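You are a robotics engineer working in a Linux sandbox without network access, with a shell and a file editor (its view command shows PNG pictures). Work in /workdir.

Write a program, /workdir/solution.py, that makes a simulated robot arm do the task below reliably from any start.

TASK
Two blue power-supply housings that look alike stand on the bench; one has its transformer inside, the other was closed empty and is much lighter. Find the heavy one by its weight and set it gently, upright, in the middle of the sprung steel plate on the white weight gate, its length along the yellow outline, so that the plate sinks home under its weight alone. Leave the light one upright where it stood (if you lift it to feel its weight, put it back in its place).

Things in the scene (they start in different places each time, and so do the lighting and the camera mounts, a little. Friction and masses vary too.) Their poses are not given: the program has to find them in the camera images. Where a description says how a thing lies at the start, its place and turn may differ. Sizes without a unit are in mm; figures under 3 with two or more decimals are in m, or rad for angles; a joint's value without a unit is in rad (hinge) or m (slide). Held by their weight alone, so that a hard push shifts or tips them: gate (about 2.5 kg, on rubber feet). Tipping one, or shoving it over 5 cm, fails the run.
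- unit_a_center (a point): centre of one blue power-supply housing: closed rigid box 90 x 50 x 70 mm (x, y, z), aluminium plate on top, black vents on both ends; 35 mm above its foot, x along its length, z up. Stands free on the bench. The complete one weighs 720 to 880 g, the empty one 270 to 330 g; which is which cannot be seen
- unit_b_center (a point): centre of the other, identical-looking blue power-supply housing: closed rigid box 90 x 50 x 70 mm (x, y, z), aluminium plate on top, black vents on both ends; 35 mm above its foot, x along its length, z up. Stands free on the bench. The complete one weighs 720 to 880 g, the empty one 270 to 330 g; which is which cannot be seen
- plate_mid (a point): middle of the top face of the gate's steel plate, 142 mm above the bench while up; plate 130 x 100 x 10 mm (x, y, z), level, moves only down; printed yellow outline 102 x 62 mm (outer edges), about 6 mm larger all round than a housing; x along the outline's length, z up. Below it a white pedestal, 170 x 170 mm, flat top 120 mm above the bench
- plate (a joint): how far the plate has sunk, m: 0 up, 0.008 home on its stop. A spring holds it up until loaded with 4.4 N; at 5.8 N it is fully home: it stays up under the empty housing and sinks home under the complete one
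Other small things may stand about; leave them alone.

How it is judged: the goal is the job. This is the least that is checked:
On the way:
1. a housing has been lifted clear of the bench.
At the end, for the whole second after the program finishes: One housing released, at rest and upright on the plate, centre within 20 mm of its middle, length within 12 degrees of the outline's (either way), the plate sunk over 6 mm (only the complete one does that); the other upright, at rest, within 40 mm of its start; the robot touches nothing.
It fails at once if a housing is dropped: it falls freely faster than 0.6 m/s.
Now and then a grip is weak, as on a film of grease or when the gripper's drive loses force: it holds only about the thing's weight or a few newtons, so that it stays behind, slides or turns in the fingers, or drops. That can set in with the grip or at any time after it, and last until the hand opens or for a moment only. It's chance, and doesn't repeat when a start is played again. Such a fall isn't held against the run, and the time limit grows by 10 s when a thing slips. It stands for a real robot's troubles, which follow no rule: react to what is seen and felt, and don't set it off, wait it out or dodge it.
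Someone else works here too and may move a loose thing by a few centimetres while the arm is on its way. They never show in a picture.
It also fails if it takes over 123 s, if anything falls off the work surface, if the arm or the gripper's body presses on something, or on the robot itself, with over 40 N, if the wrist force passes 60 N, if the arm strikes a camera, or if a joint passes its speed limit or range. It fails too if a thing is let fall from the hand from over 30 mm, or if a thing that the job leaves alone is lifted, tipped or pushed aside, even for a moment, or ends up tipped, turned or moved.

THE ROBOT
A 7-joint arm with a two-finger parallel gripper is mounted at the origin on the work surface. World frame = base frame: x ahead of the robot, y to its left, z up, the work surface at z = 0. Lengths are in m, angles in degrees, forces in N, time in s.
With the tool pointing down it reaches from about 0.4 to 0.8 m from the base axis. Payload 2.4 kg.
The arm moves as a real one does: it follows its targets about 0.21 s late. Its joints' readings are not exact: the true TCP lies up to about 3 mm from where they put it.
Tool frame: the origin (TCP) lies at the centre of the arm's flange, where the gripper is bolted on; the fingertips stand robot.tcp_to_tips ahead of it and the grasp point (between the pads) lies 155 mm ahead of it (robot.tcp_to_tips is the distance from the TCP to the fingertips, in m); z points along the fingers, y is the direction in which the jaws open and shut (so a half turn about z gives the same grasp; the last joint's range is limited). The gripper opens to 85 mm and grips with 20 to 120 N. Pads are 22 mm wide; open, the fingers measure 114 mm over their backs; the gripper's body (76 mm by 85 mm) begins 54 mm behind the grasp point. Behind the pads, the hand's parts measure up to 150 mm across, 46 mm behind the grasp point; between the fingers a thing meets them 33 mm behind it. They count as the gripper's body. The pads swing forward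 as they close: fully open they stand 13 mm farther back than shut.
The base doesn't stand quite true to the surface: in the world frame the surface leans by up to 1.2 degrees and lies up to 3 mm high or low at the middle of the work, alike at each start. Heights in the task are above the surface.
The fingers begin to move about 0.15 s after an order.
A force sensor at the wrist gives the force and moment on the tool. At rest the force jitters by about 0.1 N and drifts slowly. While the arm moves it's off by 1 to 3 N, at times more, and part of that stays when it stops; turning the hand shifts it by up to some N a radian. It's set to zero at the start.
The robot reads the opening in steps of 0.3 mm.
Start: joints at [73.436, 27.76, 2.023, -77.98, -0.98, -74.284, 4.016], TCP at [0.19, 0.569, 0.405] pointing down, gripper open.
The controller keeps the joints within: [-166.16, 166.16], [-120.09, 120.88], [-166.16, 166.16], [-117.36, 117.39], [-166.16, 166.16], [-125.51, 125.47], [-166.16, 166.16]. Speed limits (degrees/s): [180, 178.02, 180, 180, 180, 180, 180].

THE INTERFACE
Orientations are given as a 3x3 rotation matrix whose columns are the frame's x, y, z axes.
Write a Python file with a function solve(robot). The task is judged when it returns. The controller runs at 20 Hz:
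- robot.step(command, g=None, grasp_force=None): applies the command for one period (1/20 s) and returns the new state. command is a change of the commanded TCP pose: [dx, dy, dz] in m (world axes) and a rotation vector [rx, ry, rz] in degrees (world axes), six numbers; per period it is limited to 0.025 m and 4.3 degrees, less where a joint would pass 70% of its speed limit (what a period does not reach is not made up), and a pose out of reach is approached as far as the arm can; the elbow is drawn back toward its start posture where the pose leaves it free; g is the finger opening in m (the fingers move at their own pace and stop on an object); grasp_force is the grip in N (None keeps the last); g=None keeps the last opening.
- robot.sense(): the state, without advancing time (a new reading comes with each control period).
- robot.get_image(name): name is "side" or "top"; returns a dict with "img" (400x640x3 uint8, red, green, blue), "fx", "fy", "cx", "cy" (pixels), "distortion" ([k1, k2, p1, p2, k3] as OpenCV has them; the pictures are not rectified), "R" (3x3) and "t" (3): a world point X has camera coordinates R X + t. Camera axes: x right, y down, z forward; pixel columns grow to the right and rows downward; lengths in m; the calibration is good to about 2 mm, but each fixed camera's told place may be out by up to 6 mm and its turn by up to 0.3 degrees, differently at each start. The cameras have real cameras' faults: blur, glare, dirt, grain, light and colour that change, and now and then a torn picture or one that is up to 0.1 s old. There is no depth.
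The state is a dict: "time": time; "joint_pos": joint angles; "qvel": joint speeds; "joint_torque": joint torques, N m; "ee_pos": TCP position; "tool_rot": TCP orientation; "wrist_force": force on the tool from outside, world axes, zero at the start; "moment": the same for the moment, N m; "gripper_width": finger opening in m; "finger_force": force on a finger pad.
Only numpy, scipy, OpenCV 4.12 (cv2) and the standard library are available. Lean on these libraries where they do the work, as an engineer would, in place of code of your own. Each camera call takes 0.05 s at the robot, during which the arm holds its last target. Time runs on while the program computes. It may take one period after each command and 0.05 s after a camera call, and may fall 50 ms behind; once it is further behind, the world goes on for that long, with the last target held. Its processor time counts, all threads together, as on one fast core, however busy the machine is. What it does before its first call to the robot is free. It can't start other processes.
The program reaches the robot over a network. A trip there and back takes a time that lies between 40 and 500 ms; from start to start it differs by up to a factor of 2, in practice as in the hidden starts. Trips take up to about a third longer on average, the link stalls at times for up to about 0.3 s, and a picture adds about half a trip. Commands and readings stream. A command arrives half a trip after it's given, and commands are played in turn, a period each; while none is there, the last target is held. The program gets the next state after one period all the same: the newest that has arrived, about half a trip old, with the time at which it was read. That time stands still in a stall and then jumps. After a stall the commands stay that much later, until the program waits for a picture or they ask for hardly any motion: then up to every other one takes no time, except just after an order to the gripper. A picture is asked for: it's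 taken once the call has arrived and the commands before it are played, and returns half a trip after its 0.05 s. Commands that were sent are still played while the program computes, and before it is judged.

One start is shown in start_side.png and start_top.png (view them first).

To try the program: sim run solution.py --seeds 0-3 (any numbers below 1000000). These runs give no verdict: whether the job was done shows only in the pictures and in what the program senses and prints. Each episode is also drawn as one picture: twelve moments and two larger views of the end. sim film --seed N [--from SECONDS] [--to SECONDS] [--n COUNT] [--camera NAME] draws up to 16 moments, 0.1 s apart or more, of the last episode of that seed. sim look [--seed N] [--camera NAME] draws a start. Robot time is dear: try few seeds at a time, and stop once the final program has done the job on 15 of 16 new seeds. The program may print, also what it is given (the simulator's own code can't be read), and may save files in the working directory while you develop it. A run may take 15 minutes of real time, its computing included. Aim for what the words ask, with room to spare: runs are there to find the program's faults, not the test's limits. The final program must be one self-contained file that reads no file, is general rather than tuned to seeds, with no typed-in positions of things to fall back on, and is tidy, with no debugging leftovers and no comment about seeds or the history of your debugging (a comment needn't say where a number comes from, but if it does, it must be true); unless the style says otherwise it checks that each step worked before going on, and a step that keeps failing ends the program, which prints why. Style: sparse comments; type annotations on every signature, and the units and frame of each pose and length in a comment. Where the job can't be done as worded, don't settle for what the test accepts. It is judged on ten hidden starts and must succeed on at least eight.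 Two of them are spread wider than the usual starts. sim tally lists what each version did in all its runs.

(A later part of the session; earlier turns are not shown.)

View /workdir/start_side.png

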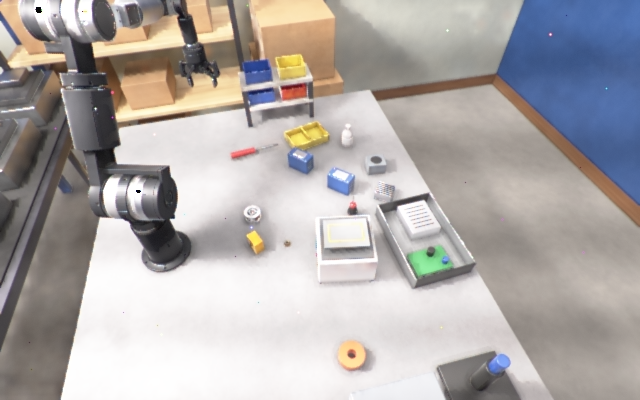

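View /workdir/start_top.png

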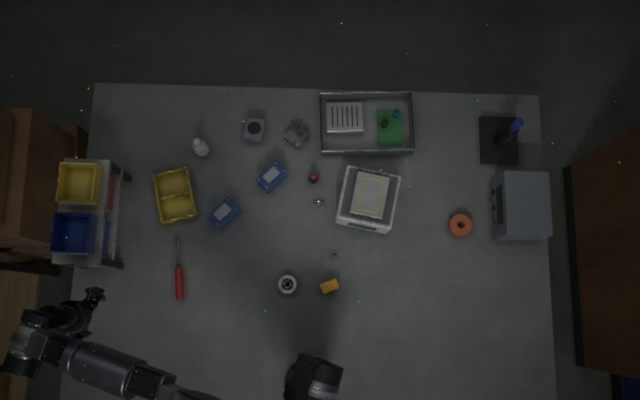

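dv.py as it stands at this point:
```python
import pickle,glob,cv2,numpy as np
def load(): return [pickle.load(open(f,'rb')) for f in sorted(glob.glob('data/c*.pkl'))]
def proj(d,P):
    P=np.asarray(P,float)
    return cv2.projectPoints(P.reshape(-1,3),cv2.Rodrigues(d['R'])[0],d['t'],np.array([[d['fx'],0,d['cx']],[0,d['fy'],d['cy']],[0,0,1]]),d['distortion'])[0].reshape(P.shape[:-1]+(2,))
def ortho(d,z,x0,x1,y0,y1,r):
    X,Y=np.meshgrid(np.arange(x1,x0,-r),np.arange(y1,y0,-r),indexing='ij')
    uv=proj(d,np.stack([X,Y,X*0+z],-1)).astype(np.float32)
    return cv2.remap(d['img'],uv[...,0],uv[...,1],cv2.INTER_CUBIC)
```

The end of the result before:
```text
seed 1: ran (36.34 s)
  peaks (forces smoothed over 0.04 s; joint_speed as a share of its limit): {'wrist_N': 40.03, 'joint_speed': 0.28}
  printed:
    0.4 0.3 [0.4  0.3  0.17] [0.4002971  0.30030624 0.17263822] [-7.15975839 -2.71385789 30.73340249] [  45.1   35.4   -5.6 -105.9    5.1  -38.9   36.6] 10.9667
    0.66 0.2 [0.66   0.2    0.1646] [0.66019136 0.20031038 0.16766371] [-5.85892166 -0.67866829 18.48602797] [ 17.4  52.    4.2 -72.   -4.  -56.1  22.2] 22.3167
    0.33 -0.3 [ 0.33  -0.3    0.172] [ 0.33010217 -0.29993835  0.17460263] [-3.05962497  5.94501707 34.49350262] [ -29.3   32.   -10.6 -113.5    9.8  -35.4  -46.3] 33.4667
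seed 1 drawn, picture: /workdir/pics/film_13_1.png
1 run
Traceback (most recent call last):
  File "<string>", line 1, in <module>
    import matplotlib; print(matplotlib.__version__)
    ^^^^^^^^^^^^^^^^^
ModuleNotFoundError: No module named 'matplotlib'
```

```bash
cd /workdir; python3 -c "
import pickle,numpy as np
np.set_printoptions(precision=3,suppress=True,linewidth=200)
L=pickle.load(open('data/probe.pkl','rb'))
idx=[i for i in range(1,len(L)) if L[i][0]=='press' and L[i-1][0]!='press']
for k in idx:
    print()
    for t,P,s in L[k-8:k+12]: print(t,round(s['time'],3),round(P[2]*1e3,2),round(s['ee_pos'][2]*1e3,2),s['wrist_force'],s['moment'],round(s['finger_force'],1))
print()
for t,P,s in L[:125:3]: print(t,round(s['time'],3),(s['ee_pos']-P)*1e3,s['wrist_force'],s['moment'],round(s['gripper_width'],4),round(s['finger_force'],1))
"
```

View /workdir/pics/film_13_1.png

```text

probe 9.867 171.4 174.07 [-4.839 -0.029  0.277] [ 0.006  0.032 -0.02 ] 0.0
probe 9.917 171.2 173.87 [-5.086  0.056  0.175] [ 0.002  0.026 -0.029] 0.0
probe 9.967 171.0 173.67 [-5.067 -0.027 -0.038] [-0.003  0.029 -0.026] 0.0
probe 10.017 170.8 173.47 [-4.966  0.117 -0.002] [-0.006  0.024 -0.028] 0.0
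probe 10.067 170.6 173.28 [-4.783  0.04   0.126] [-0.004  0.042 -0.028] 0.0
probe 10.117 170.4 173.07 [-4.844 -0.104  0.223] [-0.008  0.014 -0.03 ] 0.0
probe 10.167 170.2 172.88 [-5.084 -0.046  2.521] [-0.016  0.084 -0.019] 1.1
probe 10.217 170.0 172.84 [-5.565 -0.191  5.552] [-0.024  0.233 -0.027] 2.7
press 10.267 170.0 172.82 [-5.913 -0.429  6.79 ] [-0.061  0.297 -0.026] 3.3
press 10.317 170.0 172.8 [-6.7   -0.825  9.342] [-0.135  0.473 -0.024] 4.5
press 10.367 170.0 172.77 [-7.288 -0.94  11.413] [-0.162  0.57  -0.024] 5.6
press 10.417 170.0 172.76 [-7.734 -1.042 13.434] [-0.203  0.674 -0.022] 6.6
press 10.467 170.0 172.74 [-8.259 -1.32  15.597] [-0.237  0.787 -0.021] 7.6
press 10.517 170.0 172.72 [-8.754 -1.573 17.758] [-0.281  0.902 -0.019] 8.7
press 10.567 170.0 172.71 [-9.34  -1.661 19.782] [-0.329  1.006 -0.011] 9.8
press 10.617 170.0 172.69 [-9.754 -1.815 21.974] [-0.366  1.123 -0.019] 10.8
press 10.667 170.0 172.68 [-10.429  -2.075  24.066] [-0.413  1.222 -0.017] 11.8
press 10.717 170.0 172.67 [-10.906  -2.355  25.278] [-0.447  1.324 -0.022] 12.5
press 10.767 170.0 172.66 [-11.188  -2.618  26.218] [-0.491  1.388 -0.02 ] 13.0
press 10.817 170.0 172.66 [-11.616  -2.715  27.221] [-0.531  1.474 -0.013] 13.4

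probe 21.217 166.0 168.67 [-4.66  -0.292  0.085] [ 0.002  0.018 -0.023] 0.0
probe 21.267 165.8 168.47 [-4.545 -0.085 -0.042] [ 0.008  0.022 -0.025] 0.0
probe 21.317 165.6 168.28 [-4.811 -0.191  0.161] [-0.01   0.016 -0.022] 0.0
probe 21.367 165.4 168.07 [-4.644 -0.169  0.141] [-0.007  0.024 -0.027] 0.0
probe 21.417 165.2 167.88 [-4.776 -0.013  1.213] [ 0.005  0.039 -0.025] 0.5
probe 21.467 165.0 167.83 [-5.386  0.     3.501] [ 0.008  0.155 -0.018] 1.7
probe 21.517 164.8 167.83 [-5.654 -0.022  3.771] [ 0.002  0.206 -0.021] 1.7
probe 21.567 164.6 167.8 [-6.351 -0.208  5.587] [-0.012  0.353 -0.037] 2.6
press 21.617 164.6 167.78 [-6.698 -0.043  7.324] [-0.013  0.431 -0.022] 3.5
press 21.667 164.6 167.76 [-7.372 -0.245  8.656] [-0.034  0.57  -0.015] 4.1
press 21.717 164.6 167.75 [-7.61  -0.24   9.557] [-0.029  0.63  -0.027] 4.6
press 21.767 164.6 167.74 [-7.915 -0.209 10.813] [-0.043  0.685 -0.024] 5.2
press 21.817 164.6 167.73 [-8.085 -0.18  11.963] [-0.038  0.763 -0.017] 5.8
press 21.867 164.6 167.71 [-8.944 -0.434 13.413] [-0.067  0.893 -0.022] 6.5
press 21.917 164.6 167.7 [-9.233 -0.304 14.354] [-0.054  0.959 -0.028] 7.0
press 21.967 164.6 167.69 [-9.561 -0.306 15.489] [-0.065  1.022 -0.024] 7.6
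press 22.017 164.6 167.69 [-9.892 -0.33  16.531] [-0.061  1.083 -0.03 ] 8.1
press 22.067 164.6 167.67 [-9.968 -0.364 17.257] [-0.067  1.141 -0.025] 8.4
press 22.117 164.6 167.67 [-10.253  -0.383  17.574] [-0.083  1.169 -0.021] 8.6
press 22.167 164.6 167.67 [-10.358  -0.459  17.893] [-0.086  1.203 -0.025] 8.7

probe 32.367 173.4 176.07 [-4.883  0.153  0.186] [ 0.006  0.02  -0.025] 0.0
probe 32.417 173.2 175.87 [-4.982  0.229  0.273] [ 0.003  0.012 -0.026] 0.0
probe 32.467 173.0 175.67 [-4.955  0.102  0.397] [-0.002  0.025 -0.011] 0.0
probe 32.517 172.8 175.48 [-4.957  0.081  0.298] [-0.     0.018 -0.021] 0.0
probe 32.567 172.6 175.27 [-4.947 -0.013  0.296] [-0.002  0.031 -0.011] 0.0
probe 32.617 172.4 175.07 [-5.109  0.     0.218] [-0.002  0.016 -0.018] 0.0
probe 32.667 172.2 174.87 [-4.982  0.115  1.446] [ 0.025  0.031 -0.031] 0.6
probe 32.717 172.0 174.8 [-4.995  0.809  6.903] [ 0.167  0.051 -0.044] 3.3
press 32.767 172.0 174.78 [-5.484  1.352  8.863] [ 0.257  0.138 -0.027] 4.2
press 32.817 172.0 174.76 [-5.507  1.831 11.199] [ 0.323  0.187 -0.038] 5.4
press 32.867 172.0 174.73 [-5.674  2.285 14.089] [ 0.428  0.242 -0.027] 6.9
press 32.917 172.0 174.71 [-5.933  2.638 16.872] [ 0.518  0.298 -0.038] 8.2
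press 32.967 172.0 174.7 [-6.258  3.132 19.674] [ 0.606  0.35  -0.032] 9.6
press 33.017 172.0 174.68 [-6.478  3.584 22.446] [ 0.709  0.393 -0.039] 11.0
press 33.067 172.0 174.66 [-6.715  4.207 25.164] [ 0.797  0.452 -0.036] 12.3
press 33.117 172.0 174.64 [-7.025  4.633 27.845] [ 0.893  0.513 -0.039] 13.7
press 33.167 172.0 174.62 [-7.152  5.067 30.619] [ 0.976  0.544 -0.041] 15.0
press 33.217 172.0 174.62 [-7.346  5.421 32.228] [ 1.049  0.599 -0.036] 15.9
press 33.267 172.0 174.61 [-7.421  5.555 33.076] [ 1.084  0.627 -0.03 ] 16.3
press 33.317 172.0 174.61 [-7.577  5.748 33.687] [ 1.111  0.649 -0.044] 16.6

move 0.0 [-0.399  0.511  0.008] [0. 0. 0.] [ 0.003 -0.008  0.002] 0.0854 0.0
move 0.017 [-6.327  8.107  0.134] [ 0.025 -0.144 -0.038] [ 0.004 -0.003 -0.001] 0.0854 0.0
move 0.167 [-18.97   24.303   0.398] [-0.01   0.088  0.001] [-0.005 -0.001  0.003] 0.0854 0.0
move 0.317 [-37.476  47.998   0.836] [0.008 0.07  0.051] [ 0.003  0.001 -0.002] 0.0854 0.0
move 0.467 [-59.46   75.679   1.687] [-0.314  0.86   0.339] [0.034 0.026 0.003] 0.0854 0.0
move 0.617 [-77.644  99.272   1.834] [-0.823  1.01  -0.332] [ 0.022  0.018 -0.006] 0.0854 0.0
move 0.767 [-90.751 116.752   2.281] [-0.214  1.041 -0.479] [0.022 0.019 0.007] 0.0854 0.0
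move 0.917 [-97.969 126.625   2.625] [-1.363  0.513 -0.518] [0.02  0.028 0.013] 0.0854 0.0
move 1.067 [-98.645 128.043   2.743] [-1.932 -0.21   0.159] [0.013 0.005 0.007] 0.0854 0.0
move 1.217 [-92.686 120.813   2.63 ] [-1.024  0.055 -0.226] [0.    0.006 0.009] 0.0854 0.0
move 1.367 [-80.496 105.208   2.381] [-0.146  0.24   1.155] [-0.01   0.006  0.003] 0.0854 0.0
move 1.517 [-62.857  82.326   2.022] [-1.077 -1.351  0.436] [-0.008  0.002  0.001] 0.0854 0.0
hold 1.667 [-41.332  54.258   1.536] [-2.83   0.441 -0.215] [-0.024  0.001 -0.004] 0.0854 0.0
hold 1.817 [-22.493  29.546   1.089] [-1.464 -0.09   0.689] [-0.028 -0.008  0.012] 0.0854 0.0
hold 1.967 [-9.457 12.584  1.057] [-1.822  0.064  0.33 ] [-0.038 -0.004  0.003] 0.0854 0.0
hold 2.117 [-2.639  3.605  0.919] [-2.073 -0.665 -0.201] [-0.017 -0.006  0.012] 0.0854 0.0
hold 2.267 [-0.442  0.681  0.227] [-1.804 -0.559  0.099] [-0.006  0.009  0.007] 0.0854 0.0
hold 2.417 [-0.214  0.702 -0.072] [-2.085 -0.476 -0.024] [-0.008  0.018  0.006] 0.0854 0.0
hold 2.567 [-0.075  0.483  0.195] [-2.223 -0.364 -0.224] [-0.002  0.015  0.012] 0.0854 0.0
move 2.717 [0.027 0.319 0.312] [-2.171 -0.421 -0.133] [0.    0.011 0.009] 0.0854 0.0
move 2.867 [0.093 0.23  0.346] [-2.262 -0.258 -0.168] [0.01  0.011 0.005] 0.0854 0.0
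move 3.017 [0.126 0.188 0.35 ] [-2.25  -0.334 -0.191] [0.004 0.009 0.007] 0.0854 0.0
move 3.167 [0.128 0.185 0.361] [-2.274 -0.426 -0.29 ] [-0.004  0.015  0.002] 0.0831 0.0
move 3.317 [0.122 0.188 0.369] [-2.49  -0.551 -0.16 ] [0.017 0.013 0.014] 0.0626 0.0
move 3.467 [-0.073 -0.066  0.567] [-2.483 -0.575  0.287] [-0.005  0.01   0.008] 0.0401 0.0
move 3.617 [-0.271 -0.672  0.394] [-2.731 -0.852 -0.81 ] [-0.008  0.015  0.   ] 0.0162 0.0
move 3.767 [-0.171 -0.625  1.39 ] [-3.425  0.136 -0.455] [ 0.003  0.021 -0.009] 0.0 0.0
move 3.917 [-0.109 -0.588 15.848] [-4.823 -0.004 -0.718] [-0.002  0.015 -0.01 ] 0.0 0.0
move 4.067 [-0.072 -0.56  45.356] [-4.374  0.507  0.031] [-0.005  0.032 -0.014] 0.0 0.0
move 4.217 [-0.065 -0.547 85.022] [-4.702 -0.273 -0.125] [ 0.006  0.038 -0.009] 0.0 0.0
move 4.367 [  0.638  -0.068 124.366] [-4.255 -0.187  1.716] [-0.002  0.021 -0.028] 0.0 0.0
move 4.517 [  0.345   0.474 145.315] [-4.22   0.38   1.041] [ 0.005  0.036 -0.02 ] 0.0 0.0
move 4.667 [  0.56    0.745 144.353] [-3.988 -0.642 -0.293] [ 0.007  0.02  -0.027] 0.0 0.0
move 4.817 [  0.698   0.969 119.927] [-5.013 -0.04  -0.015] [-0.     0.024 -0.026] 0.0 0.0
hold 4.967 [ 0.639  0.973 79.601] [-5.114 -1.335  0.422] [ 0.001  0.019 -0.018] 0.0 0.0
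hold 5.117 [ 0.367  0.695 42.698] [-4.89  -0.182 -0.323] [-0.     0.023 -0.016] 0.0 0.0
hold 5.267 [-0.019  0.264 16.276] [-4.474  0.146 -1.331] [ 0.006  0.023 -0.016] 0.0 0.0
hold 5.417 [-0.028  0.123  4.526] [-4.8   -0.247 -0.6  ] [-0.003  0.023 -0.029] 0.0 0.0
hold 5.567 [0.254 0.31  2.081] [-4.348  0.182  0.233] [-0.     0.028 -0.025] 0.0 0.0
hold 5.717 [0.148 0.389 1.276] [-5.104 -0.004 -0.083] [-0.005  0.029 -0.023] 0.0 0.0
hold 5.867 [0.092 0.331 0.771] [-4.807 -0.099  0.178] [ 0.     0.019 -0.028] 0.0 0.0
probe 6.017 [0.116 0.248 1.124] [-5.063  0.096  0.124] [-0.003  0.028 -0.027] 0.0 0.0
```

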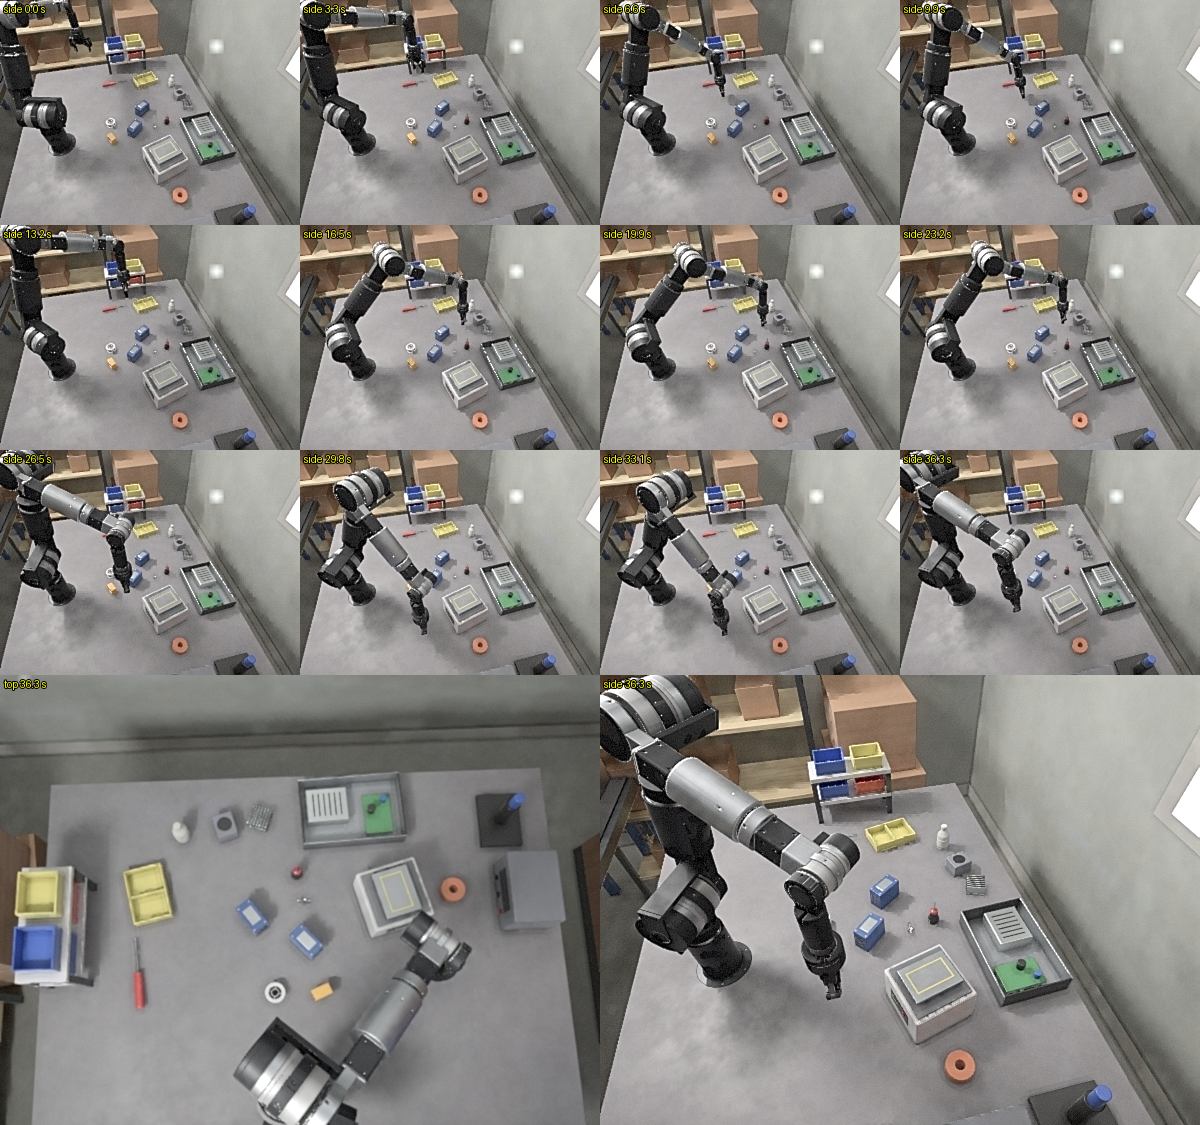

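```bash
cd /workdir; cat > vis.py <<'E'
from __future__ import annotations
from dataclasses import dataclass
from typing import Any, Callable, Sequence
import cv2
import numpy as np
from scipy.optimize import least_squares
from scipy.spatial.transform import Rotation
from scipy.special import expit
cv2.setNumThreads(1)
Array = np.ndarray

BENCH_ROT = Rotation.from_rotvec([-0.0010, 0.0196, 0.0]).as_matrix()
BENCH_POS = np.array([0.0, 0.0, 0.0077])
HOUSING = np.array([0.090, 0.050, 0.070])
LABEL = (0.054, 0.030)
PLATE = (0.130, 0.100)
OUTLINE = (0.102, 0.062)
LINE = 0.004
MAT = 0.154
PEDESTAL = 0.170
PLATE_Z = 0.142
PEDESTAL_Z = 0.120
SEARCH = (0.22, 0.88, -0.58, 0.58)

def rot_z(a): return Rotation.from_euler("z", a).as_matrix()
def rectangle(length, width, z):
    return np.array([[1, 1, 0], [-1, 1, 0], [-1, -1, 0], [1, -1, 0]]) * [length / 2, width / 2, 0] + [0, 0, z]

class View:
    def __init__(self, name, shot):
        self.name=name
        self.rgb = shot["img"].astype(np.float32)
        self.matrix = np.array([[shot["fx"], 0, shot["cx"]], [0, shot["fy"], shot["cy"]], [0, 0, 1]])
        self.distortion = np.asarray(shot["distortion"], float)
        rot = shot["R"] @ BENCH_ROT
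        self.t = shot["R"] @ BENCH_POS + shot["t"]
        self.rvec = cv2.Rodrigues(rot)[0]
        self.eye = -rot.T @ self.t
        bench = self.project(np.random.default_rng(0).uniform([.3,-.4,0],[.8,.4,0],(400,3))).astype(int)
        bench = np.clip(bench,0,[639,399])
        c = self.rgb[bench[:,1],bench[:,0]]
        r,g,b = cv2.split(self.rgb)
        k = np.median(c[:,2]/(c[:,:2].mean(1)+1e-3))
        self.grey = (r+g+b)/3
        self.blue = b - k*(r+g)/2
    def project(self, points):
        return cv2.projectPoints(np.asarray(points,float).reshape(-1,3), self.rvec, self.t, self.matrix, self.distortion)[0].reshape(-1,2)
    def plan(self, layer, z, area, cell):
        nx,ny=int((area[1]-area[0])/cell/8)+1,int((area[3]-area[2])/cell/8)+1
        x,y=np.meshgrid(area[0]+cell*(8*np.arange(nx)+3.5),area[2]+cell*(8*np.arange(ny)+3.5))
        uv=self.project(np.stack([x,y,np.full_like(x,z)],-1)).reshape(ny,nx,2).astype(np.float32)
        return cv2.remap(layer,cv2.resize(uv,None,fx=8,fy=8),None,cv2.INTER_LINEAR,borderMode=cv2.BORDER_REPLICATE)

def cover(poly, px, blur):
    edge=np.roll(poly,-1,0)-poly
    n=np.c_[-edge[:,1],edge[:,0]]/(np.linalg.norm(edge,axis=1)[:,None]+1e-9)
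    n*=np.sign(np.sum(n*(poly.mean(0)-poly),1))[:,None]
    d=n@px.T-np.sum(n*poly,1)[:,None]
    return expit(d*1.7/blur).prod(0)

def stencil(rects, yaw, half, cell):
    a=np.arange(-int(half/cell),int(half/cell)+1)*cell
    px=np.stack(np.meshgrid(a,a),-1).reshape(-1,2)
    t=sum(w*cover((rectangle(l,b,0)@rot_z(yaw).T)[:,:2],px,.002) for l,b,w in rects)
    return t.reshape(len(a),-1).astype(np.float32)

YAWS=np.radians(np.arange(0,180,7.5))
CELL=.004
H_ST=[stencil([(.09,.05,1),(*LABEL,-1)],y,.052,CELL) for y in YAWS]
O_ST=[stencil([(*OUTLINE,1),(OUTLINE[0]-2*LINE,OUTLINE[1]-2*LINE,-1)],y,.064,CELL) for y in YAWS]
P_ST=[stencil([(*PLATE,1),(PLATE[0]+.024,PLATE[1]+.024,-.6)],y,.1,CELL) for y in YAWS]

def peaks(score, area, count):
    best,which=score.max(0),score.argmax(0)
    out=[]
    for _ in range(count):
        _,v,_,(c,r)=cv2.minMaxLoc(best)
        out.append((np.array([area[0]+c*CELL,area[2]+r*CELL,YAWS[which[r,c]]]),v))
        cv2.circle(best,(c,r),int(.045/CELL),-9.,-1)
    return out
def correlate(plan, sts):
    h=len(sts[0])//2
    plan=cv2.copyMakeBorder(plan,h,h,h,h,cv2.BORDER_REPLICATE)
    return np.array([cv2.matchTemplate(plan,s,cv2.TM_CCOEFF_NORMED) for s in sts])
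def housing_candidates(v,area=SEARCH,count=4):
    return peaks(correlate(v.plan(np.maximum(v.blue,0),.07,area,CELL),H_ST),area,count)
def gate_candidates(v,area=SEARCH,count=3):
    a=correlate(v.plan(-v.blue,PLATE_Z,area,CELL),O_ST)
    b=correlate(v.plan(v.grey,PLATE_Z,area,CELL),P_ST)
    return peaks(a+b,area,count)
E
cat > t1.py <<'E'
from vis import *
import dv,time
np.set_printoptions(precision=3,suppress=True,linewidth=200)
D=dv.load()
for i,o in enumerate(D):
    for n,d in o['ims'][:2]:
        t=time.process_time();v=View(n,d); h=housing_candidates(v); g=gate_candidates(v)
        print(i,n,' '.join(f'{p}{s:.2f}' for p,s in h[:3]),'|',' '.join(f'{p}{s:.2f}' for p,s in g[:2]),round(time.process_time()-t,2))
E
python3 t1.py
```

```text
0 top [0.5   0.148 0.654]0.91 [0.424 0.    0.785]0.90 [0.764 0.22  0.262]0.67 | [ 0.54  -0.248  0.262]1.34 [ 0.788 -0.072  1.571]0.98 0.09
0 side [ 0.432 -0.02   0.785]0.73 [0.508 0.128 0.654]0.70 [0.768 0.18  0.393]0.62 | [ 0.544 -0.264  0.262]1.39 [ 0.784 -0.168  1.702]0.79 0.08
1 top [0.616 0.2   2.487]1.00 [0.524 0.464 2.618]1.00 [0.556 0.496 0.   ]1.00 | [ 0.46  -0.216  0.   ]1.15 [ 0.796 -0.084  1.571]0.95 0.07
1 side [0.556 0.416 0.   ]1.00 [0.6   0.432 2.618]1.00 [0.46  0.5   1.047]1.00 | [ 0.464 -0.212  0.   ]1.08 [0.416 0.488 0.   ]0.63 0.07
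2 top [0.624 0.104 1.833]0.86 [0.508 0.372 2.487]0.85 [0.572 0.472 1.44 ]0.75 | [ 0.536 -0.216  2.88 ]1.07 [ 0.804 -0.088  1.571]0.66 0.07
2 side [0.492 0.472 0.131]1.00 [0.536 0.476 0.393]1.00 [0.444 0.492 2.618]1.00 | [ 0.532 -0.212  2.88 ]0.94 [ 0.792 -0.152  1.702]0.90 0.08
3 top [0.516 0.408 0.393]1.00 [0.612 0.484 0.   ]1.00 [0.62  0.56  1.309]1.00 | [ 0.584 -0.308  2.88 ]1.37 [ 0.8   -0.084  1.702]1.02 0.08
3 side [0.528 0.376 0.262]1.00 [0.52  0.444 2.618]1.00 [0.424 0.508 1.309]1.00 | [ 0.58  -0.308  2.88 ]1.20 [ 0.78  -0.168  1.571]0.84 0.08
4 top [0.608 0.424 1.571]1.00 [0.492 0.108 0.393]0.91 [0.488 0.384 2.356]0.75 | [ 0.576 -0.276  2.88 ]1.36 [ 0.788 -0.084  1.571]0.91 0.08
4 side [0.492 0.104 0.393]0.65 [0.68  0.08  3.011]0.53 [ 0.576 -0.304  3.011]0.53 | [ 0.584 -0.28   2.88 ]1.26 [ 0.784 -0.168  1.571]0.81 0.09
5 top [0.236 0.428 2.618]1.00 [0.236 0.516 0.262]1.00 [0.412 0.576 1.309]1.00 | [ 0.516 -0.26   3.011]1.13 [ 0.796 -0.084  1.702]1.03 0.08
5 side [0.448 0.516 1.571]0.97 [0.488 0.228 1.44 ]0.60 [0.492 0.292 1.571]0.59 | [ 0.516 -0.26   3.011]1.19 [ 0.78  -0.16   1.571]0.84 0.08
6 top [ 0.516 -0.12   0.916]1.00 [0.416 0.12  1.833]0.87 [0.468 0.216 2.618]0.87 | [ 0.564 -0.128  3.011]1.29 [ 0.8   -0.08   1.571]0.96 0.08
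6 side [ 0.768 -0.504  0.393]1.00 [ 0.712 -0.476  1.047]1.00 [ 0.788 -0.464  0.654]1.00 | [ 0.564 -0.124  3.011]1.19 [ 0.752 -0.308  0.   ]0.57 0.08
7 top [0.58  0.392 0.   ]1.00 [0.552 0.428 2.094]1.00 [0.624 0.408 0.   ]0.90 | [ 0.436 -0.216  3.011]1.48 [ 0.392 -0.212  3.011]0.78 0.08
7 side [0.544 0.344 1.702]1.00 [0.492 0.576 1.047]1.00 [0.536 0.584 0.654]1.00 | [ 0.436 -0.208  3.011]1.19 [ 0.784 -0.16   1.571]0.75 0.08
8 top [0.548 0.388 0.262]1.00 [0.488 0.416 0.524]1.00 [0.612 0.136 0.393]0.86 | [ 0.44  -0.236  0.131]1.36 [ 0.8   -0.084  1.571]0.93 0.07
8 side [ 0.604 -0.496  2.749]1.00 [ 0.636 -0.46   0.916]1.00 [ 0.596 -0.416  0.393]1.00 | [ 0.44  -0.24   0.131]1.28 [ 0.78  -0.168  1.571]0.76 0.08
9 top [0.584 0.42  0.524]1.00 [0.588 0.472 0.654]1.00 [ 0.612 -0.016  2.88 ]0.83 | [ 0.528 -0.292  0.131]1.27 [ 0.804 -0.084  1.571]0.89 0.08
9 side [0.66  0.152 1.963]1.00 [0.632 0.2   2.487]1.00 [0.472 0.248 1.833]1.00 | [ 0.516 -0.292  0.131]1.39 [ 0.784 -0.16   1.571]0.79 0.08
10 top [0.612 0.084 1.44 ]1.00 [0.612 0.136 3.011]1.00 [0.556 0.472 1.178]1.00 | [ 0.556 -0.356  2.88 ]1.29 [ 0.796 -0.084  1.571]1.03 0.08
10 side [0.552 0.42  2.094]0.98 [0.568 0.376 0.654]0.79 [0.492 0.064 2.225]0.73 | [ 0.556 -0.348  2.88 ]1.30 [ 0.788 -0.152  1.571]0.80 0.09
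11 top [ 0.492 -0.472  1.44 ]1.00 [ 0.536 -0.46   2.618]1.00 [ 0.488 -0.424  0.524]1.00 | [ 0.788 -0.084  1.571]0.86 [ 0.436 -0.148  2.88 ]0.71 0.08
11 side [ 0.588 -0.188  0.   ]1.00 [ 0.644 -0.184  0.262]1.00 [ 0.616 -0.148  1.833]1.00 | [ 0.444 -0.148  2.88 ]1.13 [ 0.792 -0.164  1.571]0.67 0.08
```

```bash
cd /workdir; python3 - <<'E'
s=open('vis.py').read()
s=s[:s.index("YAWS=")]+'''
YAWS=np.radians(np.arange(0,180,7.5))
CELL=.004
def contrast(inner, outer, half):
    out=[]
    for y in YAWS:
        a,b=stencil(inner,y,half,CELL),stencil(outer,y,half,CELL)
        out.append(a/a.sum()-b/b.sum())
    return out
def band(size, a, b): return [(size[0]+2*b,size[1]+2*b,1),(size[0]+2*a,size[1]+2*a,-1)]
H_ST=contrast([(.088,.048,1),(*LABEL,-1)],[(*LABEL,1)],.052)
O_ST=contrast(band(OUTLINE,-LINE,0),band(OUTLINE,-.014,-.006)+band(OUTLINE,.002,.010),.076)
P_ST=contrast(band(PLATE,-.008,0),band(PLATE,0,.008),.096)
R_ST=contrast(band((MAT,MAT),0,.008),band((MAT,MAT),-.008,0),.124)

def peaks(score, area, count):
    best,which=score.max(0),score.argmax(0)
    out=[]
    for _ in range(count):
        _,v,_,(c,r)=cv2.minMaxLoc(best)
        out.append((np.array([area[0]+c*CELL,area[2]+r*CELL,YAWS[which[r,c]]]),v))
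        cv2.circle(best,(c,r),int(.045/CELL),-99.,-1)
    return out
def correlate(plan, sts, floor):
    fine=plan-cv2.GaussianBlur(plan,(0,0),4)
    n=len(sts[0])*3//4
    spread=np.sqrt(cv2.blur(fine*fine,(n,n))+floor**2)
    return np.array([cv2.filter2D(plan,-1,s) for s in sts])/spread
def housing_candidates(v,area=SEARCH,count=4):
    return peaks(correlate(v.plan(np.maximum(v.blue,0),.07,area,CELL),H_ST,8),area,count)
def gate_candidates(v,area=SEARCH,count=3):
    a=correlate(v.plan(-v.blue,PLATE_Z,area,CELL),O_ST,1)
    b=correlate(v.plan(v.grey,PLATE_Z,area,CELL),P_ST,2)
    c=correlate(v.plan(v.grey,PEDESTAL_Z,area,CELL),R_ST,2)
    return peaks(a+b+c,area,count)
'''
open('vis.py','w').write(s)
E
python3 t1.py
cat > t2.py <<'E'
from vis import *
import dv
D=dv.load()
rows=[]
for cam in (0,1):
  G=[];H=[]
  for i in (0,1,3,4,5,6,8,10):
    n,d=D[i]['ims'][cam]; v=View(n,d)
    for L,p,z,h in ((G,gate_candidates(v)[0][0],.142,.11),(H,housing_candidates(v)[0][0],.07,.11)):
        a=np.arange(-h,h,.001); x,y=np.meshgrid(a,a)
        P=np.stack([x,y,x*0+z],-1).reshape(-1,3)@rot_z(p[2]).T+[p[0],p[1],0]
        uv=v.project(P).reshape(len(a),-1,2).astype(np.float32)
        im=cv2.remap(v.rgb,uv,None,cv2.INTER_CUBIC); L.append(np.clip(im*140/im.mean(),0,255).astype(np.uint8))
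  rows+= [np.hstack(G),np.hstack(H)]
cv2.imwrite('m.png',np.vstack(rows)[...,::-1])
E
python3 t2.py
```

View /workdir/m.png

```text
0 top [0.5   0.148 0.654]1.45 [0.424 0.    0.785]1.40 [0.468 0.06  1.047]0.88 | [ 0.54  -0.248  0.262]4.58 [ 0.736 -0.564  1.571]2.19 0.29
0 side [ 0.432 -0.02   0.785]1.81 [0.508 0.128 0.654]1.74 [0.432 0.104 0.   ]1.28 | [ 0.544 -0.264  0.262]4.59 [ 0.588 -0.252  0.262]2.30 0.29
1 top [0.496 0.128 2.88 ]1.81 [0.604 0.332 0.393]1.48 [0.424 0.144 2.88 ]1.14 | [ 0.46  -0.216  0.   ]4.48 [ 0.744 -0.58   1.571]2.40 0.27
1 side [ 0.888 -0.58   0.131]1.32 [0.5   0.128 2.88 ]1.10 [0.428 0.14  2.88 ]1.09 | [ 0.464 -0.212  0.   ]4.49 [ 0.508 -0.208  0.131]2.01 0.29
2 top [0.508 0.376 2.487]1.23 [0.628 0.104 1.833]1.18 [0.636 0.028 1.702]0.89 | [ 0.536 -0.216  2.88 ]4.25 [ 0.58  -0.228  2.88 ]2.33 0.26
2 side [ 0.888 -0.58   0.   ]1.92 [0.504 0.372 2.487]1.43 [ 0.796 -0.572  3.011]1.18 | [ 0.532 -0.212  2.88 ]3.96 [0.272 0.532 0.   ]1.99 0.28
3 top [0.492 0.116 0.131]1.66 [0.48  0.28  2.618]1.65 [0.416 0.104 0.131]1.02 | [ 0.584 -0.308  2.88 ]4.68 [ 0.744 -0.58   1.571]3.01 0.27
3 side [0.484 0.112 0.262]1.93 [0.472 0.276 2.618]1.81 [0.452 0.164 1.178]1.26 | [ 0.58  -0.312  2.88 ]4.40 [0.584 0.308 2.88 ]2.61 0.25
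4 top [0.492 0.108 0.393]1.65 [0.492 0.384 2.356]1.50 [0.532 0.324 2.225]1.03 | [ 0.576 -0.276  2.88 ]4.57 [ 0.736 -0.58   1.571]2.97 0.27
4 side [0.492 0.108 0.393]1.58 [0.492 0.388 2.225]1.50 [ 0.788 -0.58   0.   ]1.20 | [ 0.58 -0.28  2.88]4.99 [ 0.812 -0.012  1.571]2.45 0.3
5 top [0.492 0.296 1.571]1.84 [0.52  0.012 0.524]1.77 [0.496 0.22  1.702]1.24 | [ 0.516 -0.26   3.011]4.05 [ 0.74  -0.58   1.571]2.81 0.29
5 side [0.52  0.008 0.524]1.78 [0.492 0.296 1.571]1.68 [ 0.888 -0.58   0.131]1.66 | [ 0.516 -0.26   3.011]4.51 [0.576 0.336 2.88 ]2.08 0.28
6 top [0.468 0.216 2.618]1.73 [0.416 0.12  1.833]1.67 [0.424 0.048 1.702]1.08 | [ 0.564 -0.128  3.011]4.28 [ 0.744 -0.58   1.571]2.71 0.28
6 side [ 0.888 -0.58   0.   ]1.86 [0.412 0.124 1.833]1.81 [0.464 0.216 2.618]1.73 | [ 0.56  -0.124  3.011]4.07 [0.264 0.508 0.   ]2.22 0.27
7 top [0.512 0.132 2.749]1.31 [0.628 0.212 2.094]1.19 [0.576 0.164 0.654]1.08 | [ 0.436 -0.216  3.011]4.73 [ 0.744 -0.58   1.571]2.98 0.28
7 side [ 0.888 -0.58   0.   ]1.57 [0.632 0.216 2.094]1.08 [0.52  0.136 2.749]1.03 | [ 0.44  -0.208  3.011]4.05 [ 0.82  -0.008  1.571]1.99 0.28
8 top [0.516 0.224 2.487]0.93 [0.616 0.14  0.393]0.84 [0.564 0.172 2.356]0.62 | [ 0.44  -0.236  0.131]4.30 [ 0.888 -0.58   0.   ]2.44 0.29
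8 side [0.612 0.128 0.393]1.88 [0.512 0.216 2.487]1.85 [0.432 0.188 0.   ]1.49 | [ 0.44  -0.24   0.131]4.56 [ 0.8  -0.52  0.  ]2.23 0.27
9 top [ 0.616 -0.016  2.88 ]1.85 [0.364 0.384 0.785]1.57 [0.532 0.    3.011]1.23 | [ 0.528 -0.292  0.131]4.31 [ 0.748 -0.58   1.571]2.74 0.27
9 side [0.348 0.384 0.785]1.68 [ 0.6   -0.016  2.88 ]1.59 [ 0.528 -0.008  3.011]1.23 | [ 0.52  -0.292  0.131]4.64 [0.604 0.324 3.011]2.59 0.3
10 top [0.496 0.056 2.225]1.85 [0.412 0.248 2.618]1.73 [0.34  0.268 2.88 ]1.11 | [ 0.556 -0.352  2.88 ]3.96 [ 0.74  -0.58   1.571]3.01 0.26
10 side [0.492 0.064 2.225]1.62 [0.408 0.256 2.618]1.55 [ 0.876 -0.58   0.   ]1.22 | [ 0.556 -0.348  2.88 ]4.72 [ 0.604 -0.36   2.88 ]2.21 0.28
11 top [0.584 0.236 1.963]1.60 [0.444 0.18  1.178]1.48 [0.516 0.216 0.393]1.04 | [ 0.736 -0.58   1.571]2.85 [ 0.824 -0.36   1.571]2.27 0.26
11 side [0.452 0.184 1.178]1.80 [0.52  0.2   0.131]1.80 [ 0.888 -0.58   0.   ]1.69 | [ 0.444 -0.148  2.88 ]5.46 [ 0.4   -0.136  2.88 ]2.38 0.27
```

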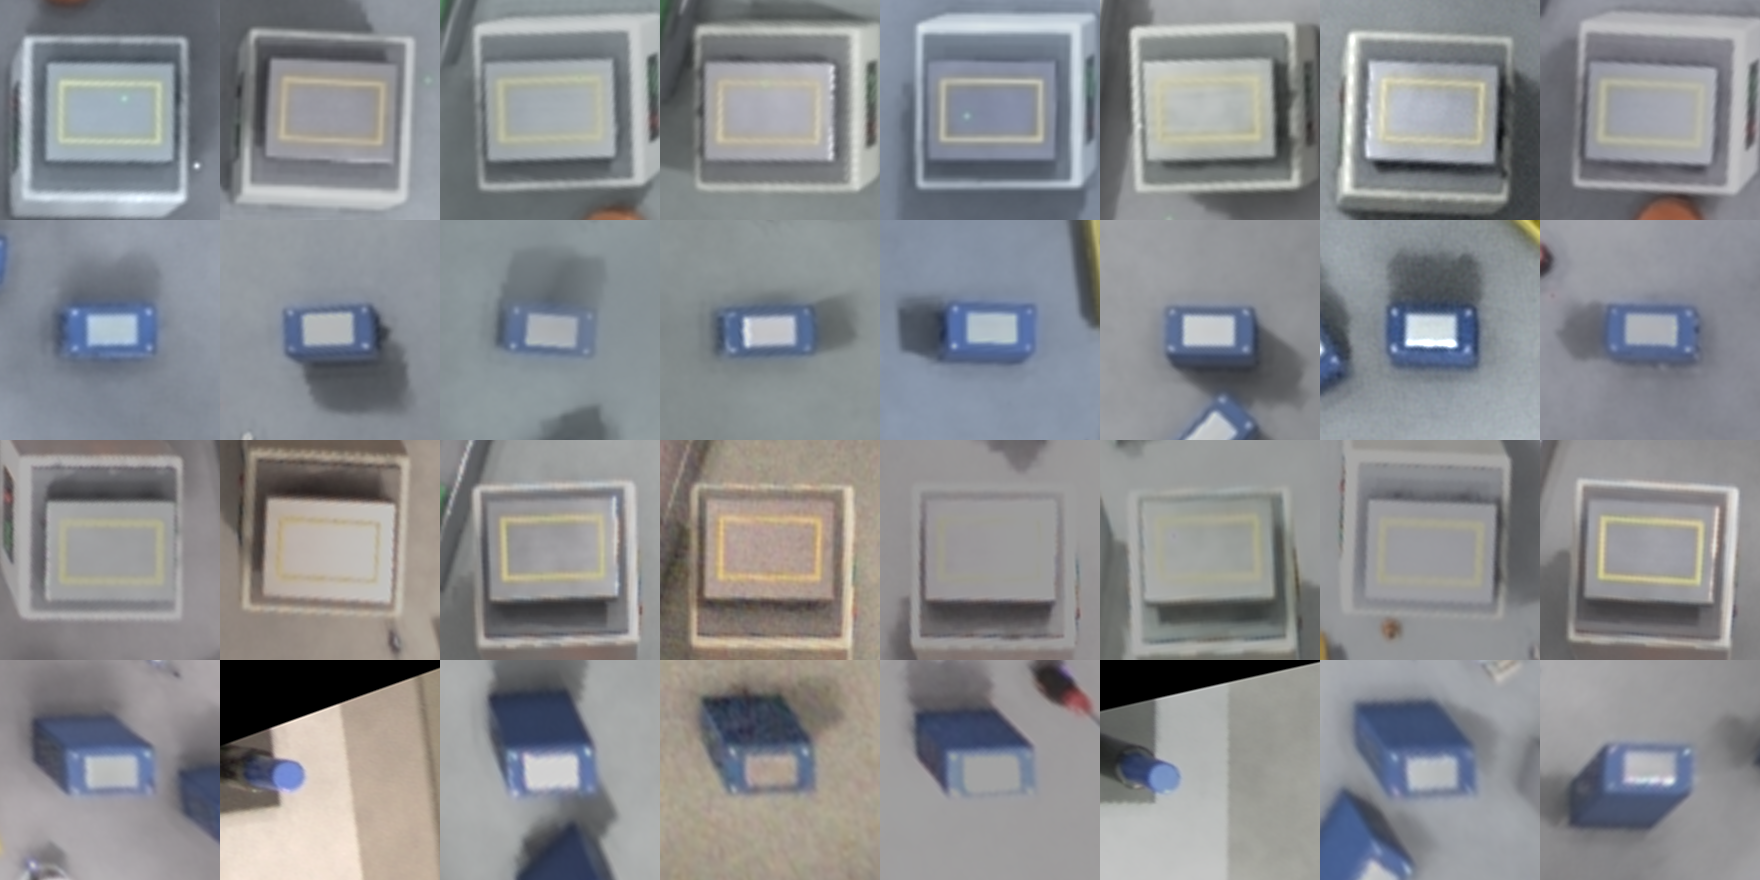

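```bash
cd /workdir; cat >> vis.py <<'E'

def box_faces(size):
    faces=[]
    for axis in range(3):
        for sign in (1,-1):
            q=np.roll(rectangle(1,1,sign/2),axis+1,1)*size
            faces.append(q)
    return np.array(faces)
def place(points,pose,z=0.):
    return points@rot_z(pose[2]).T+[pose[0],pose[1],z]
def facing(view,faces):
    mid=faces.mean(1); out=mid-mid.mean(0)
    to=view.eye-mid
    return np.sum(out*to,1)/np.linalg.norm(out,axis=1)/np.linalg.norm(to,axis=1)>.03
def region(view,points,grow):
    m=np.zeros(view.grey.shape,np.uint8)
    hull=np.round(cv2.convexHull(view.project(points).astype(np.float32))*16).astype(np.int32)
    cv2.fillConvexPoly(m,hull,1,shift=4)
    return cv2.dilate(m,np.ones((2*grow+1,)*2,np.uint8))>0
def fit(view,layers,polys,start,mask,scale):
    r,c=np.nonzero(mask); px=np.c_[c,r].astype(float)
    data=np.stack([l[r,c] for l in layers],1).astype(float)
    base=np.c_[np.ones(len(px)),(px-px.mean(0))/20]
    def misfit(p):
        q=polys(start+p*scale)
        uv=view.project(q).reshape(-1,4,2)
        A=np.c_[np.array([cover(u,px,BLUR) for u in uv]).T,base]
        coef=np.linalg.solve(A.T@A+1e-2*np.eye(A.shape[1]),A.T@data)
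        return data-A@coef,coef
    p=np.zeros(len(start))
    for _ in range(2):
        noise=misfit(p)[0].std(0)+.3
        p=least_squares(lambda p:(misfit(p)[0]/noise).ravel(),p,loss='soft_l1',xtol=1e-2,ftol=1e-3,max_nfev=12,x_scale=1.).x
    res,coef=misfit(p)
    return start+p*scale,1-res.var(0)/(data.var(0)+1e-6),coef
BLUR=.9
def fit_housing(view,pose,hidden=None):
    faces=box_faces(HOUSING)+[0,0,.035]
    for grow in (5,3):
        model=np.concatenate([faces[facing(view,place(faces,pose))],[rectangle(*LABEL,.07)]])
        mask=region(view,place(faces,pose),grow)
        if hidden is not None: mask&=~hidden
        if mask.sum()<100: return pose,0,0
        pose,q,coef=fit(view,[np.maximum(view.blue,-3)],lambda p:place(model,p),pose,mask,np.array([.003,.003,.06]))
    return pose,q[0],coef[:-3,0]
def fit_gate(view,pose):
    faces=box_faces([*PLATE,.01])+[0,0,PLATE_Z-.005]
    model=np.concatenate([[rectangle(*OUTLINE,PLATE_Z),rectangle(OUTLINE[0]-2*LINE,OUTLINE[1]-2*LINE,PLATE_Z),rectangle(MAT,MAT,PEDESTAL_Z)],faces[facing(view,place(faces,pose))]])
    mask=region(view,place(rectangle(.166,.166,PEDESTAL_Z),pose),0)
    pose,q,coef=fit(view,[view.blue,view.grey],lambda p:place(model,p),pose,mask,np.array([.003,.003,.04]))
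    return pose,q,coef[0,0]
E
cat > t3.py <<'E'
from vis import *
import vis,dv,time
np.set_printoptions(precision=4,suppress=True,linewidth=220)
D=dv.load()
C={}
for i,o in enumerate(D):
    for n,d in o['ims'][:2]:
        v=View(n,d); h=housing_candidates(v); g=gate_candidates(v);t=time.process_time()
        H=[fit_housing(v,p) for p,s in h]; t1=time.process_time(); G=fit_gate(v,g[0][0]); C[i,n]=(v,sorted(H,key=lambda a:-a[1])[:2],G)
        print(i,n,' '.join(f'{p}{s:.2f}' for p,s,c in H),'|',G[0],G[1].round(2),round(G[2]),round(t1-t,2),round(time.process_time()-t1,2))
for name,vals in (('LABEL',[(.046,.03),(.05,.026),(.05,.028),(.05,.03),(.05,.032),(.052,.03),(.054,.03)]),('BLUR',[.6,.75,.9,1.1]),('MAT',[.150,.154,.158,.162]),('LINE',[.003,.004,.005,.006])):
    old=getattr(vis,name)
    for val in vals:
        setattr(vis,name,val)
        print(name,val,[ (np.median([fit_housing(v,h[0])[1] for (i,n),(v,H,G) in C.items() if n==cam for h in H]).round(4), np.median([fit_gate(v,G[0])[1] for (i,n),(v,H,G) in C.items() if n==cam],0)) for cam in ('top','side')])
    setattr(vis,name,old)
E
OMP_NUM_THREADS=1 OPENBLAS_NUM_THREADS=1 python3 t3.py
```

```text
0 top [0.5018 0.1481 0.655 ]0.90 [ 0.4262 -0.0011  0.763 ]0.90 [0.4721 0.0641 1.0543]0.39 [0.5714 0.1991 0.649 ]0.82 | [ 0.5392 -0.2463  0.2736] [0.85 0.75] -48 0.14 0.04
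0 side [ 0.4304 -0.0189  0.7818]0.91 [0.5062 0.1297 0.6559]0.91 [0.4292 0.1006 0.1483]0.56 [ 0.4435 -0.1171  3.6264]0.42 | [ 0.5449 -0.263   0.2694] [0.9  0.77] -68 0.16 0.04
1 top [0.4988 0.1283 2.8409]0.89 [0.6065 0.3341 0.4355]0.86 [0.4236 0.144  2.8794]0.49 [0.5815 0.1109 2.9487]0.80 | [ 0.4599 -0.2158  0.0424] [0.81 0.77] -61 0.12 0.04
1 side [ 0.9005 -0.5951 -0.4866]0.70 [0.5002 0.1279 2.796 ]0.87 [0.4499 0.1859 2.0907]0.73 [0.5889 0.1137 3.0577]0.81 | [ 0.4616 -0.2129  0.0481] [0.71 0.89] -48 0.27 0.04
2 top [0.51   0.3752 2.4895]0.90 [0.627  0.1026 1.8084]0.91 [0.6374 0.03   1.7963]0.55 [0.6023 0.1711 1.8229]0.54 | [ 0.5342 -0.2167  2.9018] [0.82 0.81] -47 0.11 0.04
2 side [ 0.8999 -0.5864 -0.4241]0.68 [0.5094 0.3815 2.5661]0.86 [ 0.7845 -0.569   3.0703]0.34 [0.6265 0.1103 1.7279]0.86 | [ 0.5312 -0.2143  2.9043] [0.38 0.87] -7 0.18 0.03
3 top [0.4928 0.1166 0.1944]0.86 [0.4824 0.2813 2.6139]0.90 [0.4155 0.102  0.0677]0.54 [0.5625 0.2578 2.926 ]0.75 | [ 0.585  -0.3073  2.855 ] [0.83 0.79] -60 0.16 0.04
3 side [0.4842 0.1141 0.2088]0.91 [0.4752 0.2778 2.6392]0.88 [0.5033 0.2013 0.6277]0.26 [0.4083 0.3324 2.453 ]0.73 | [ 0.5783 -0.3098  2.8496] [0.83 0.76] -87 0.2 0.04
4 top [0.4911 0.1084 0.3599]0.91 [0.4922 0.3865 2.349 ]0.90 [0.5296 0.3232 2.326 ]0.52 [0.4139 0.0871 0.1898]0.51 | [ 0.5783 -0.2772  2.8876] [0.78 0.81] -54 0.11 0.04
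4 side [0.4924 0.1084 0.367 ]0.86 [0.4925 0.3899 2.3525]0.89 [ 0.8214 -0.5798  0.4028]0.91 [ 0.4249  0.1321 -0.6131]0.75 | [ 0.5824 -0.2794  2.8929] [0.74 0.78] -75 0.19 0.03
5 top [0.4944 0.2973 1.5953]0.92 [0.5194 0.0097 0.477 ]0.87 [0.4943 0.2205 1.7223]0.49 [ 0.4438 -0.0156  0.3416]0.51 | [ 0.5151 -0.26    3.0125] [0.8  0.71] -79 0.11 0.03
5 side [0.518  0.0139 0.48  ]0.88 [0.4927 0.3042 1.5919]0.86 [ 0.8873 -0.5954 -0.5054]0.64 [0.4927 0.3043 1.5917]0.85 | [ 0.5158 -0.2605  3.0201] [0.54 0.78] -24 0.22 0.03
6 top [0.4692 0.215  2.6285]0.92 [0.415  0.1217 1.8173]0.88 [0.4235 0.0491 1.7214]0.53 [0.3999 0.2433 2.6999]0.51 | [ 0.5644 -0.1269  2.9791] [0.82 0.78] -53 0.09 0.03
6 side [ 0.892  -0.5868 -0.4477]0.69 [0.4104 0.1249 1.7669]0.86 [0.4657 0.218  2.6886]0.77 [0.388  0.2644 2.7444]0.72 | [ 0.5616 -0.1238  2.9769] [0.73 0.78] -50 0.18 0.03
7 top [0.514  0.1307 2.7568]0.91 [0.6281 0.2128 2.1387]0.89 [0.5793 0.1653 0.6933]0.34 [0.6484 0.1435 1.9857]0.53 | [ 0.4349 -0.216   3.0669] [0.8  0.76] -46 0.11 0.04
7 side [ 0.893  -0.5883 -0.4981]0.71 [0.635  0.2186 2.1343]0.91 [0.52   0.1387 2.7455]0.92 [0.5782 0.1252 0.4642]0.55 | [ 0.438  -0.209   3.0691] [0.87 0.72] -51 0.15 0.03
8 top [0.5155 0.2249 2.521 ]0.91 [0.6157 0.1383 0.3502]0.90 [0.5636 0.1702 2.3082]0.28 [0.4504 0.2591 2.4962]0.52 | [ 0.4425 -0.2333  0.1698] [0.77 0.79] -22 0.11 0.05
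8 side [0.6112 0.1325 0.3324]0.91 [0.5144 0.2187 2.5071]0.93 [ 0.4259  0.2286 -0.3048]0.75 [ 0.5015  0.0966 -0.2903]0.42 | [ 0.44   -0.2384  0.1705] [0.88 0.62] -63 0.19 0.04
9 top [ 0.6153 -0.0148  2.8508]0.87 [0.3621 0.3843 0.7372]0.79 [0.5287 0.0001 3.0218]0.51 [ 0.7004 -0.0396  2.8482]0.76 | [ 0.5275 -0.2912  0.1656] [0.71 0.73] -25 0.12 0.04
9 side [0.3473 0.3837 0.8637]0.86 [ 0.6023 -0.0135  2.8633]0.90 [0.5252 0.0223 2.6746]0.72 [ 0.8864 -0.5859 -0.4214]0.68 | [ 0.5179 -0.2913  0.1705] [0.83 0.87] -54 0.2 0.04
10 top [0.4965 0.0568 2.2595]0.94 [0.4124 0.2479 2.6742]0.92 [0.3437 0.2673 2.8531]0.53 [0.4593 0.0069 0.7561]0.44 | [ 0.5552 -0.3543  2.9335] [0.8  0.76] -61 0.1 0.04
10 side [0.4952 0.0642 2.2373]0.91 [0.4106 0.2574 2.6973]0.91 [ 0.8884 -0.5827 -0.3833]0.64 [ 0.8585 -0.5267  1.2089]0.73 | [ 0.556  -0.3484  2.9362] [0.86 0.75] -92 0.21 0.04
11 top [0.5844 0.2361 1.9249]0.89 [0.4453 0.1822 1.1394]0.90 [0.4945 0.2535 0.9075]0.45 [0.597  0.1623 1.9669]0.54 | [ 0.7365 -0.5801  1.5651] [0.17 0.51] -3 0.15 0.02
11 side [0.4534 0.1861 1.1796]0.94 [0.5156 0.2343 0.5007]0.52 [ 0.8822 -0.5945 -0.4759]0.69 [0.5961 0.2401 1.951 ]0.93 | [ 0.4437 -0.1471  2.8639] [0.81 0.8 ] -67 0.21 0.03
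LABEL (0.046, 0.03) [(np.float64(0.9182), array([0.8061, 0.7803])), (np.float64(0.8976), array([0.8193, 0.7772]))]
LABEL (0.05, 0.026) [(np.float64(0.8981), array([0.8061, 0.7803])), (np.float64(0.892), array([0.8193, 0.7772]))]
LABEL (0.05, 0.028) [(np.float64(0.9156), array([0.8061, 0.7803])), (np.float64(0.9038), array([0.8193, 0.7772]))]
LABEL (0.05, 0.03) [(np.float64(0.921), array([0.8061, 0.7803])), (np.float64(0.9076), array([0.8193, 0.7772]))]
LABEL (0.05, 0.032) [(np.float64(0.9199), array([0.8061, 0.7803])), (np.float64(0.9073), array([0.8193, 0.7772]))]
LABEL (0.052, 0.03) [(np.float64(0.9118), array([0.8061, 0.7803])), (np.float64(0.9081), array([0.8193, 0.7772]))]
LABEL (0.054, 0.03) [(np.float64(0.8972), array([0.8061, 0.7803])), (np.float64(0.9008), array([0.8193, 0.7772]))]
BLUR 0.6 [(np.float64(0.8597), array([0.7032, 0.7766])), (np.float64(0.8727), array([0.7251, 0.7642]))]
BLUR 0.75 [(np.float64(0.8801), array([0.7598, 0.7811])), (np.float64(0.8872), array([0.7777, 0.7724]))]
BLUR 0.9 [(np.float64(0.8972), array([0.8061, 0.7803])), (np.float64(0.9008), array([0.8193, 0.7772]))]
BLUR 1.1 [(np.float64(0.9172), array([0.856 , 0.7736])), (np.float64(0.9157), array([0.8575, 0.7832]))]
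MAT 0.15 [(np.float64(0.8972), array([0.8152, 0.8013])), (np.float64(0.9008), array([0.8154, 0.8262]))]
MAT 0.154 [(np.float64(0.8972), array([0.8061, 0.7803])), (np.float64(0.9008), array([0.8193, 0.7772]))]
MAT 0.158 [(np.float64(0.8972), array([0.781 , 0.7086])), (np.float64(0.9008), array([0.8211, 0.7104]))]
MAT 0.162 [(np.float64(0.8972), array([0.7577, 0.6159])), (np.float64(0.9008), array([0.8171, 0.6484]))]
LINE 0.003 [(np.float64(0.8972), array([0.783 , 0.7806])), (np.float64(0.9008), array([0.7929, 0.7781]))]
LINE 0.004 [(np.float64(0.8972), array([0.8061, 0.7803])), (np.float64(0.9008), array([0.8193, 0.7772]))]
LINE 0.005 [(np.float64(0.8972), array([0.8231, 0.7795])), (np.float64(0.9008), array([0.8291, 0.7776]))]
LINE 0.006 [(np.float64(0.8972), array([0.8325, 0.7784])), (np.float64(0.9008), array([0.8254, 0.7784]))]
```

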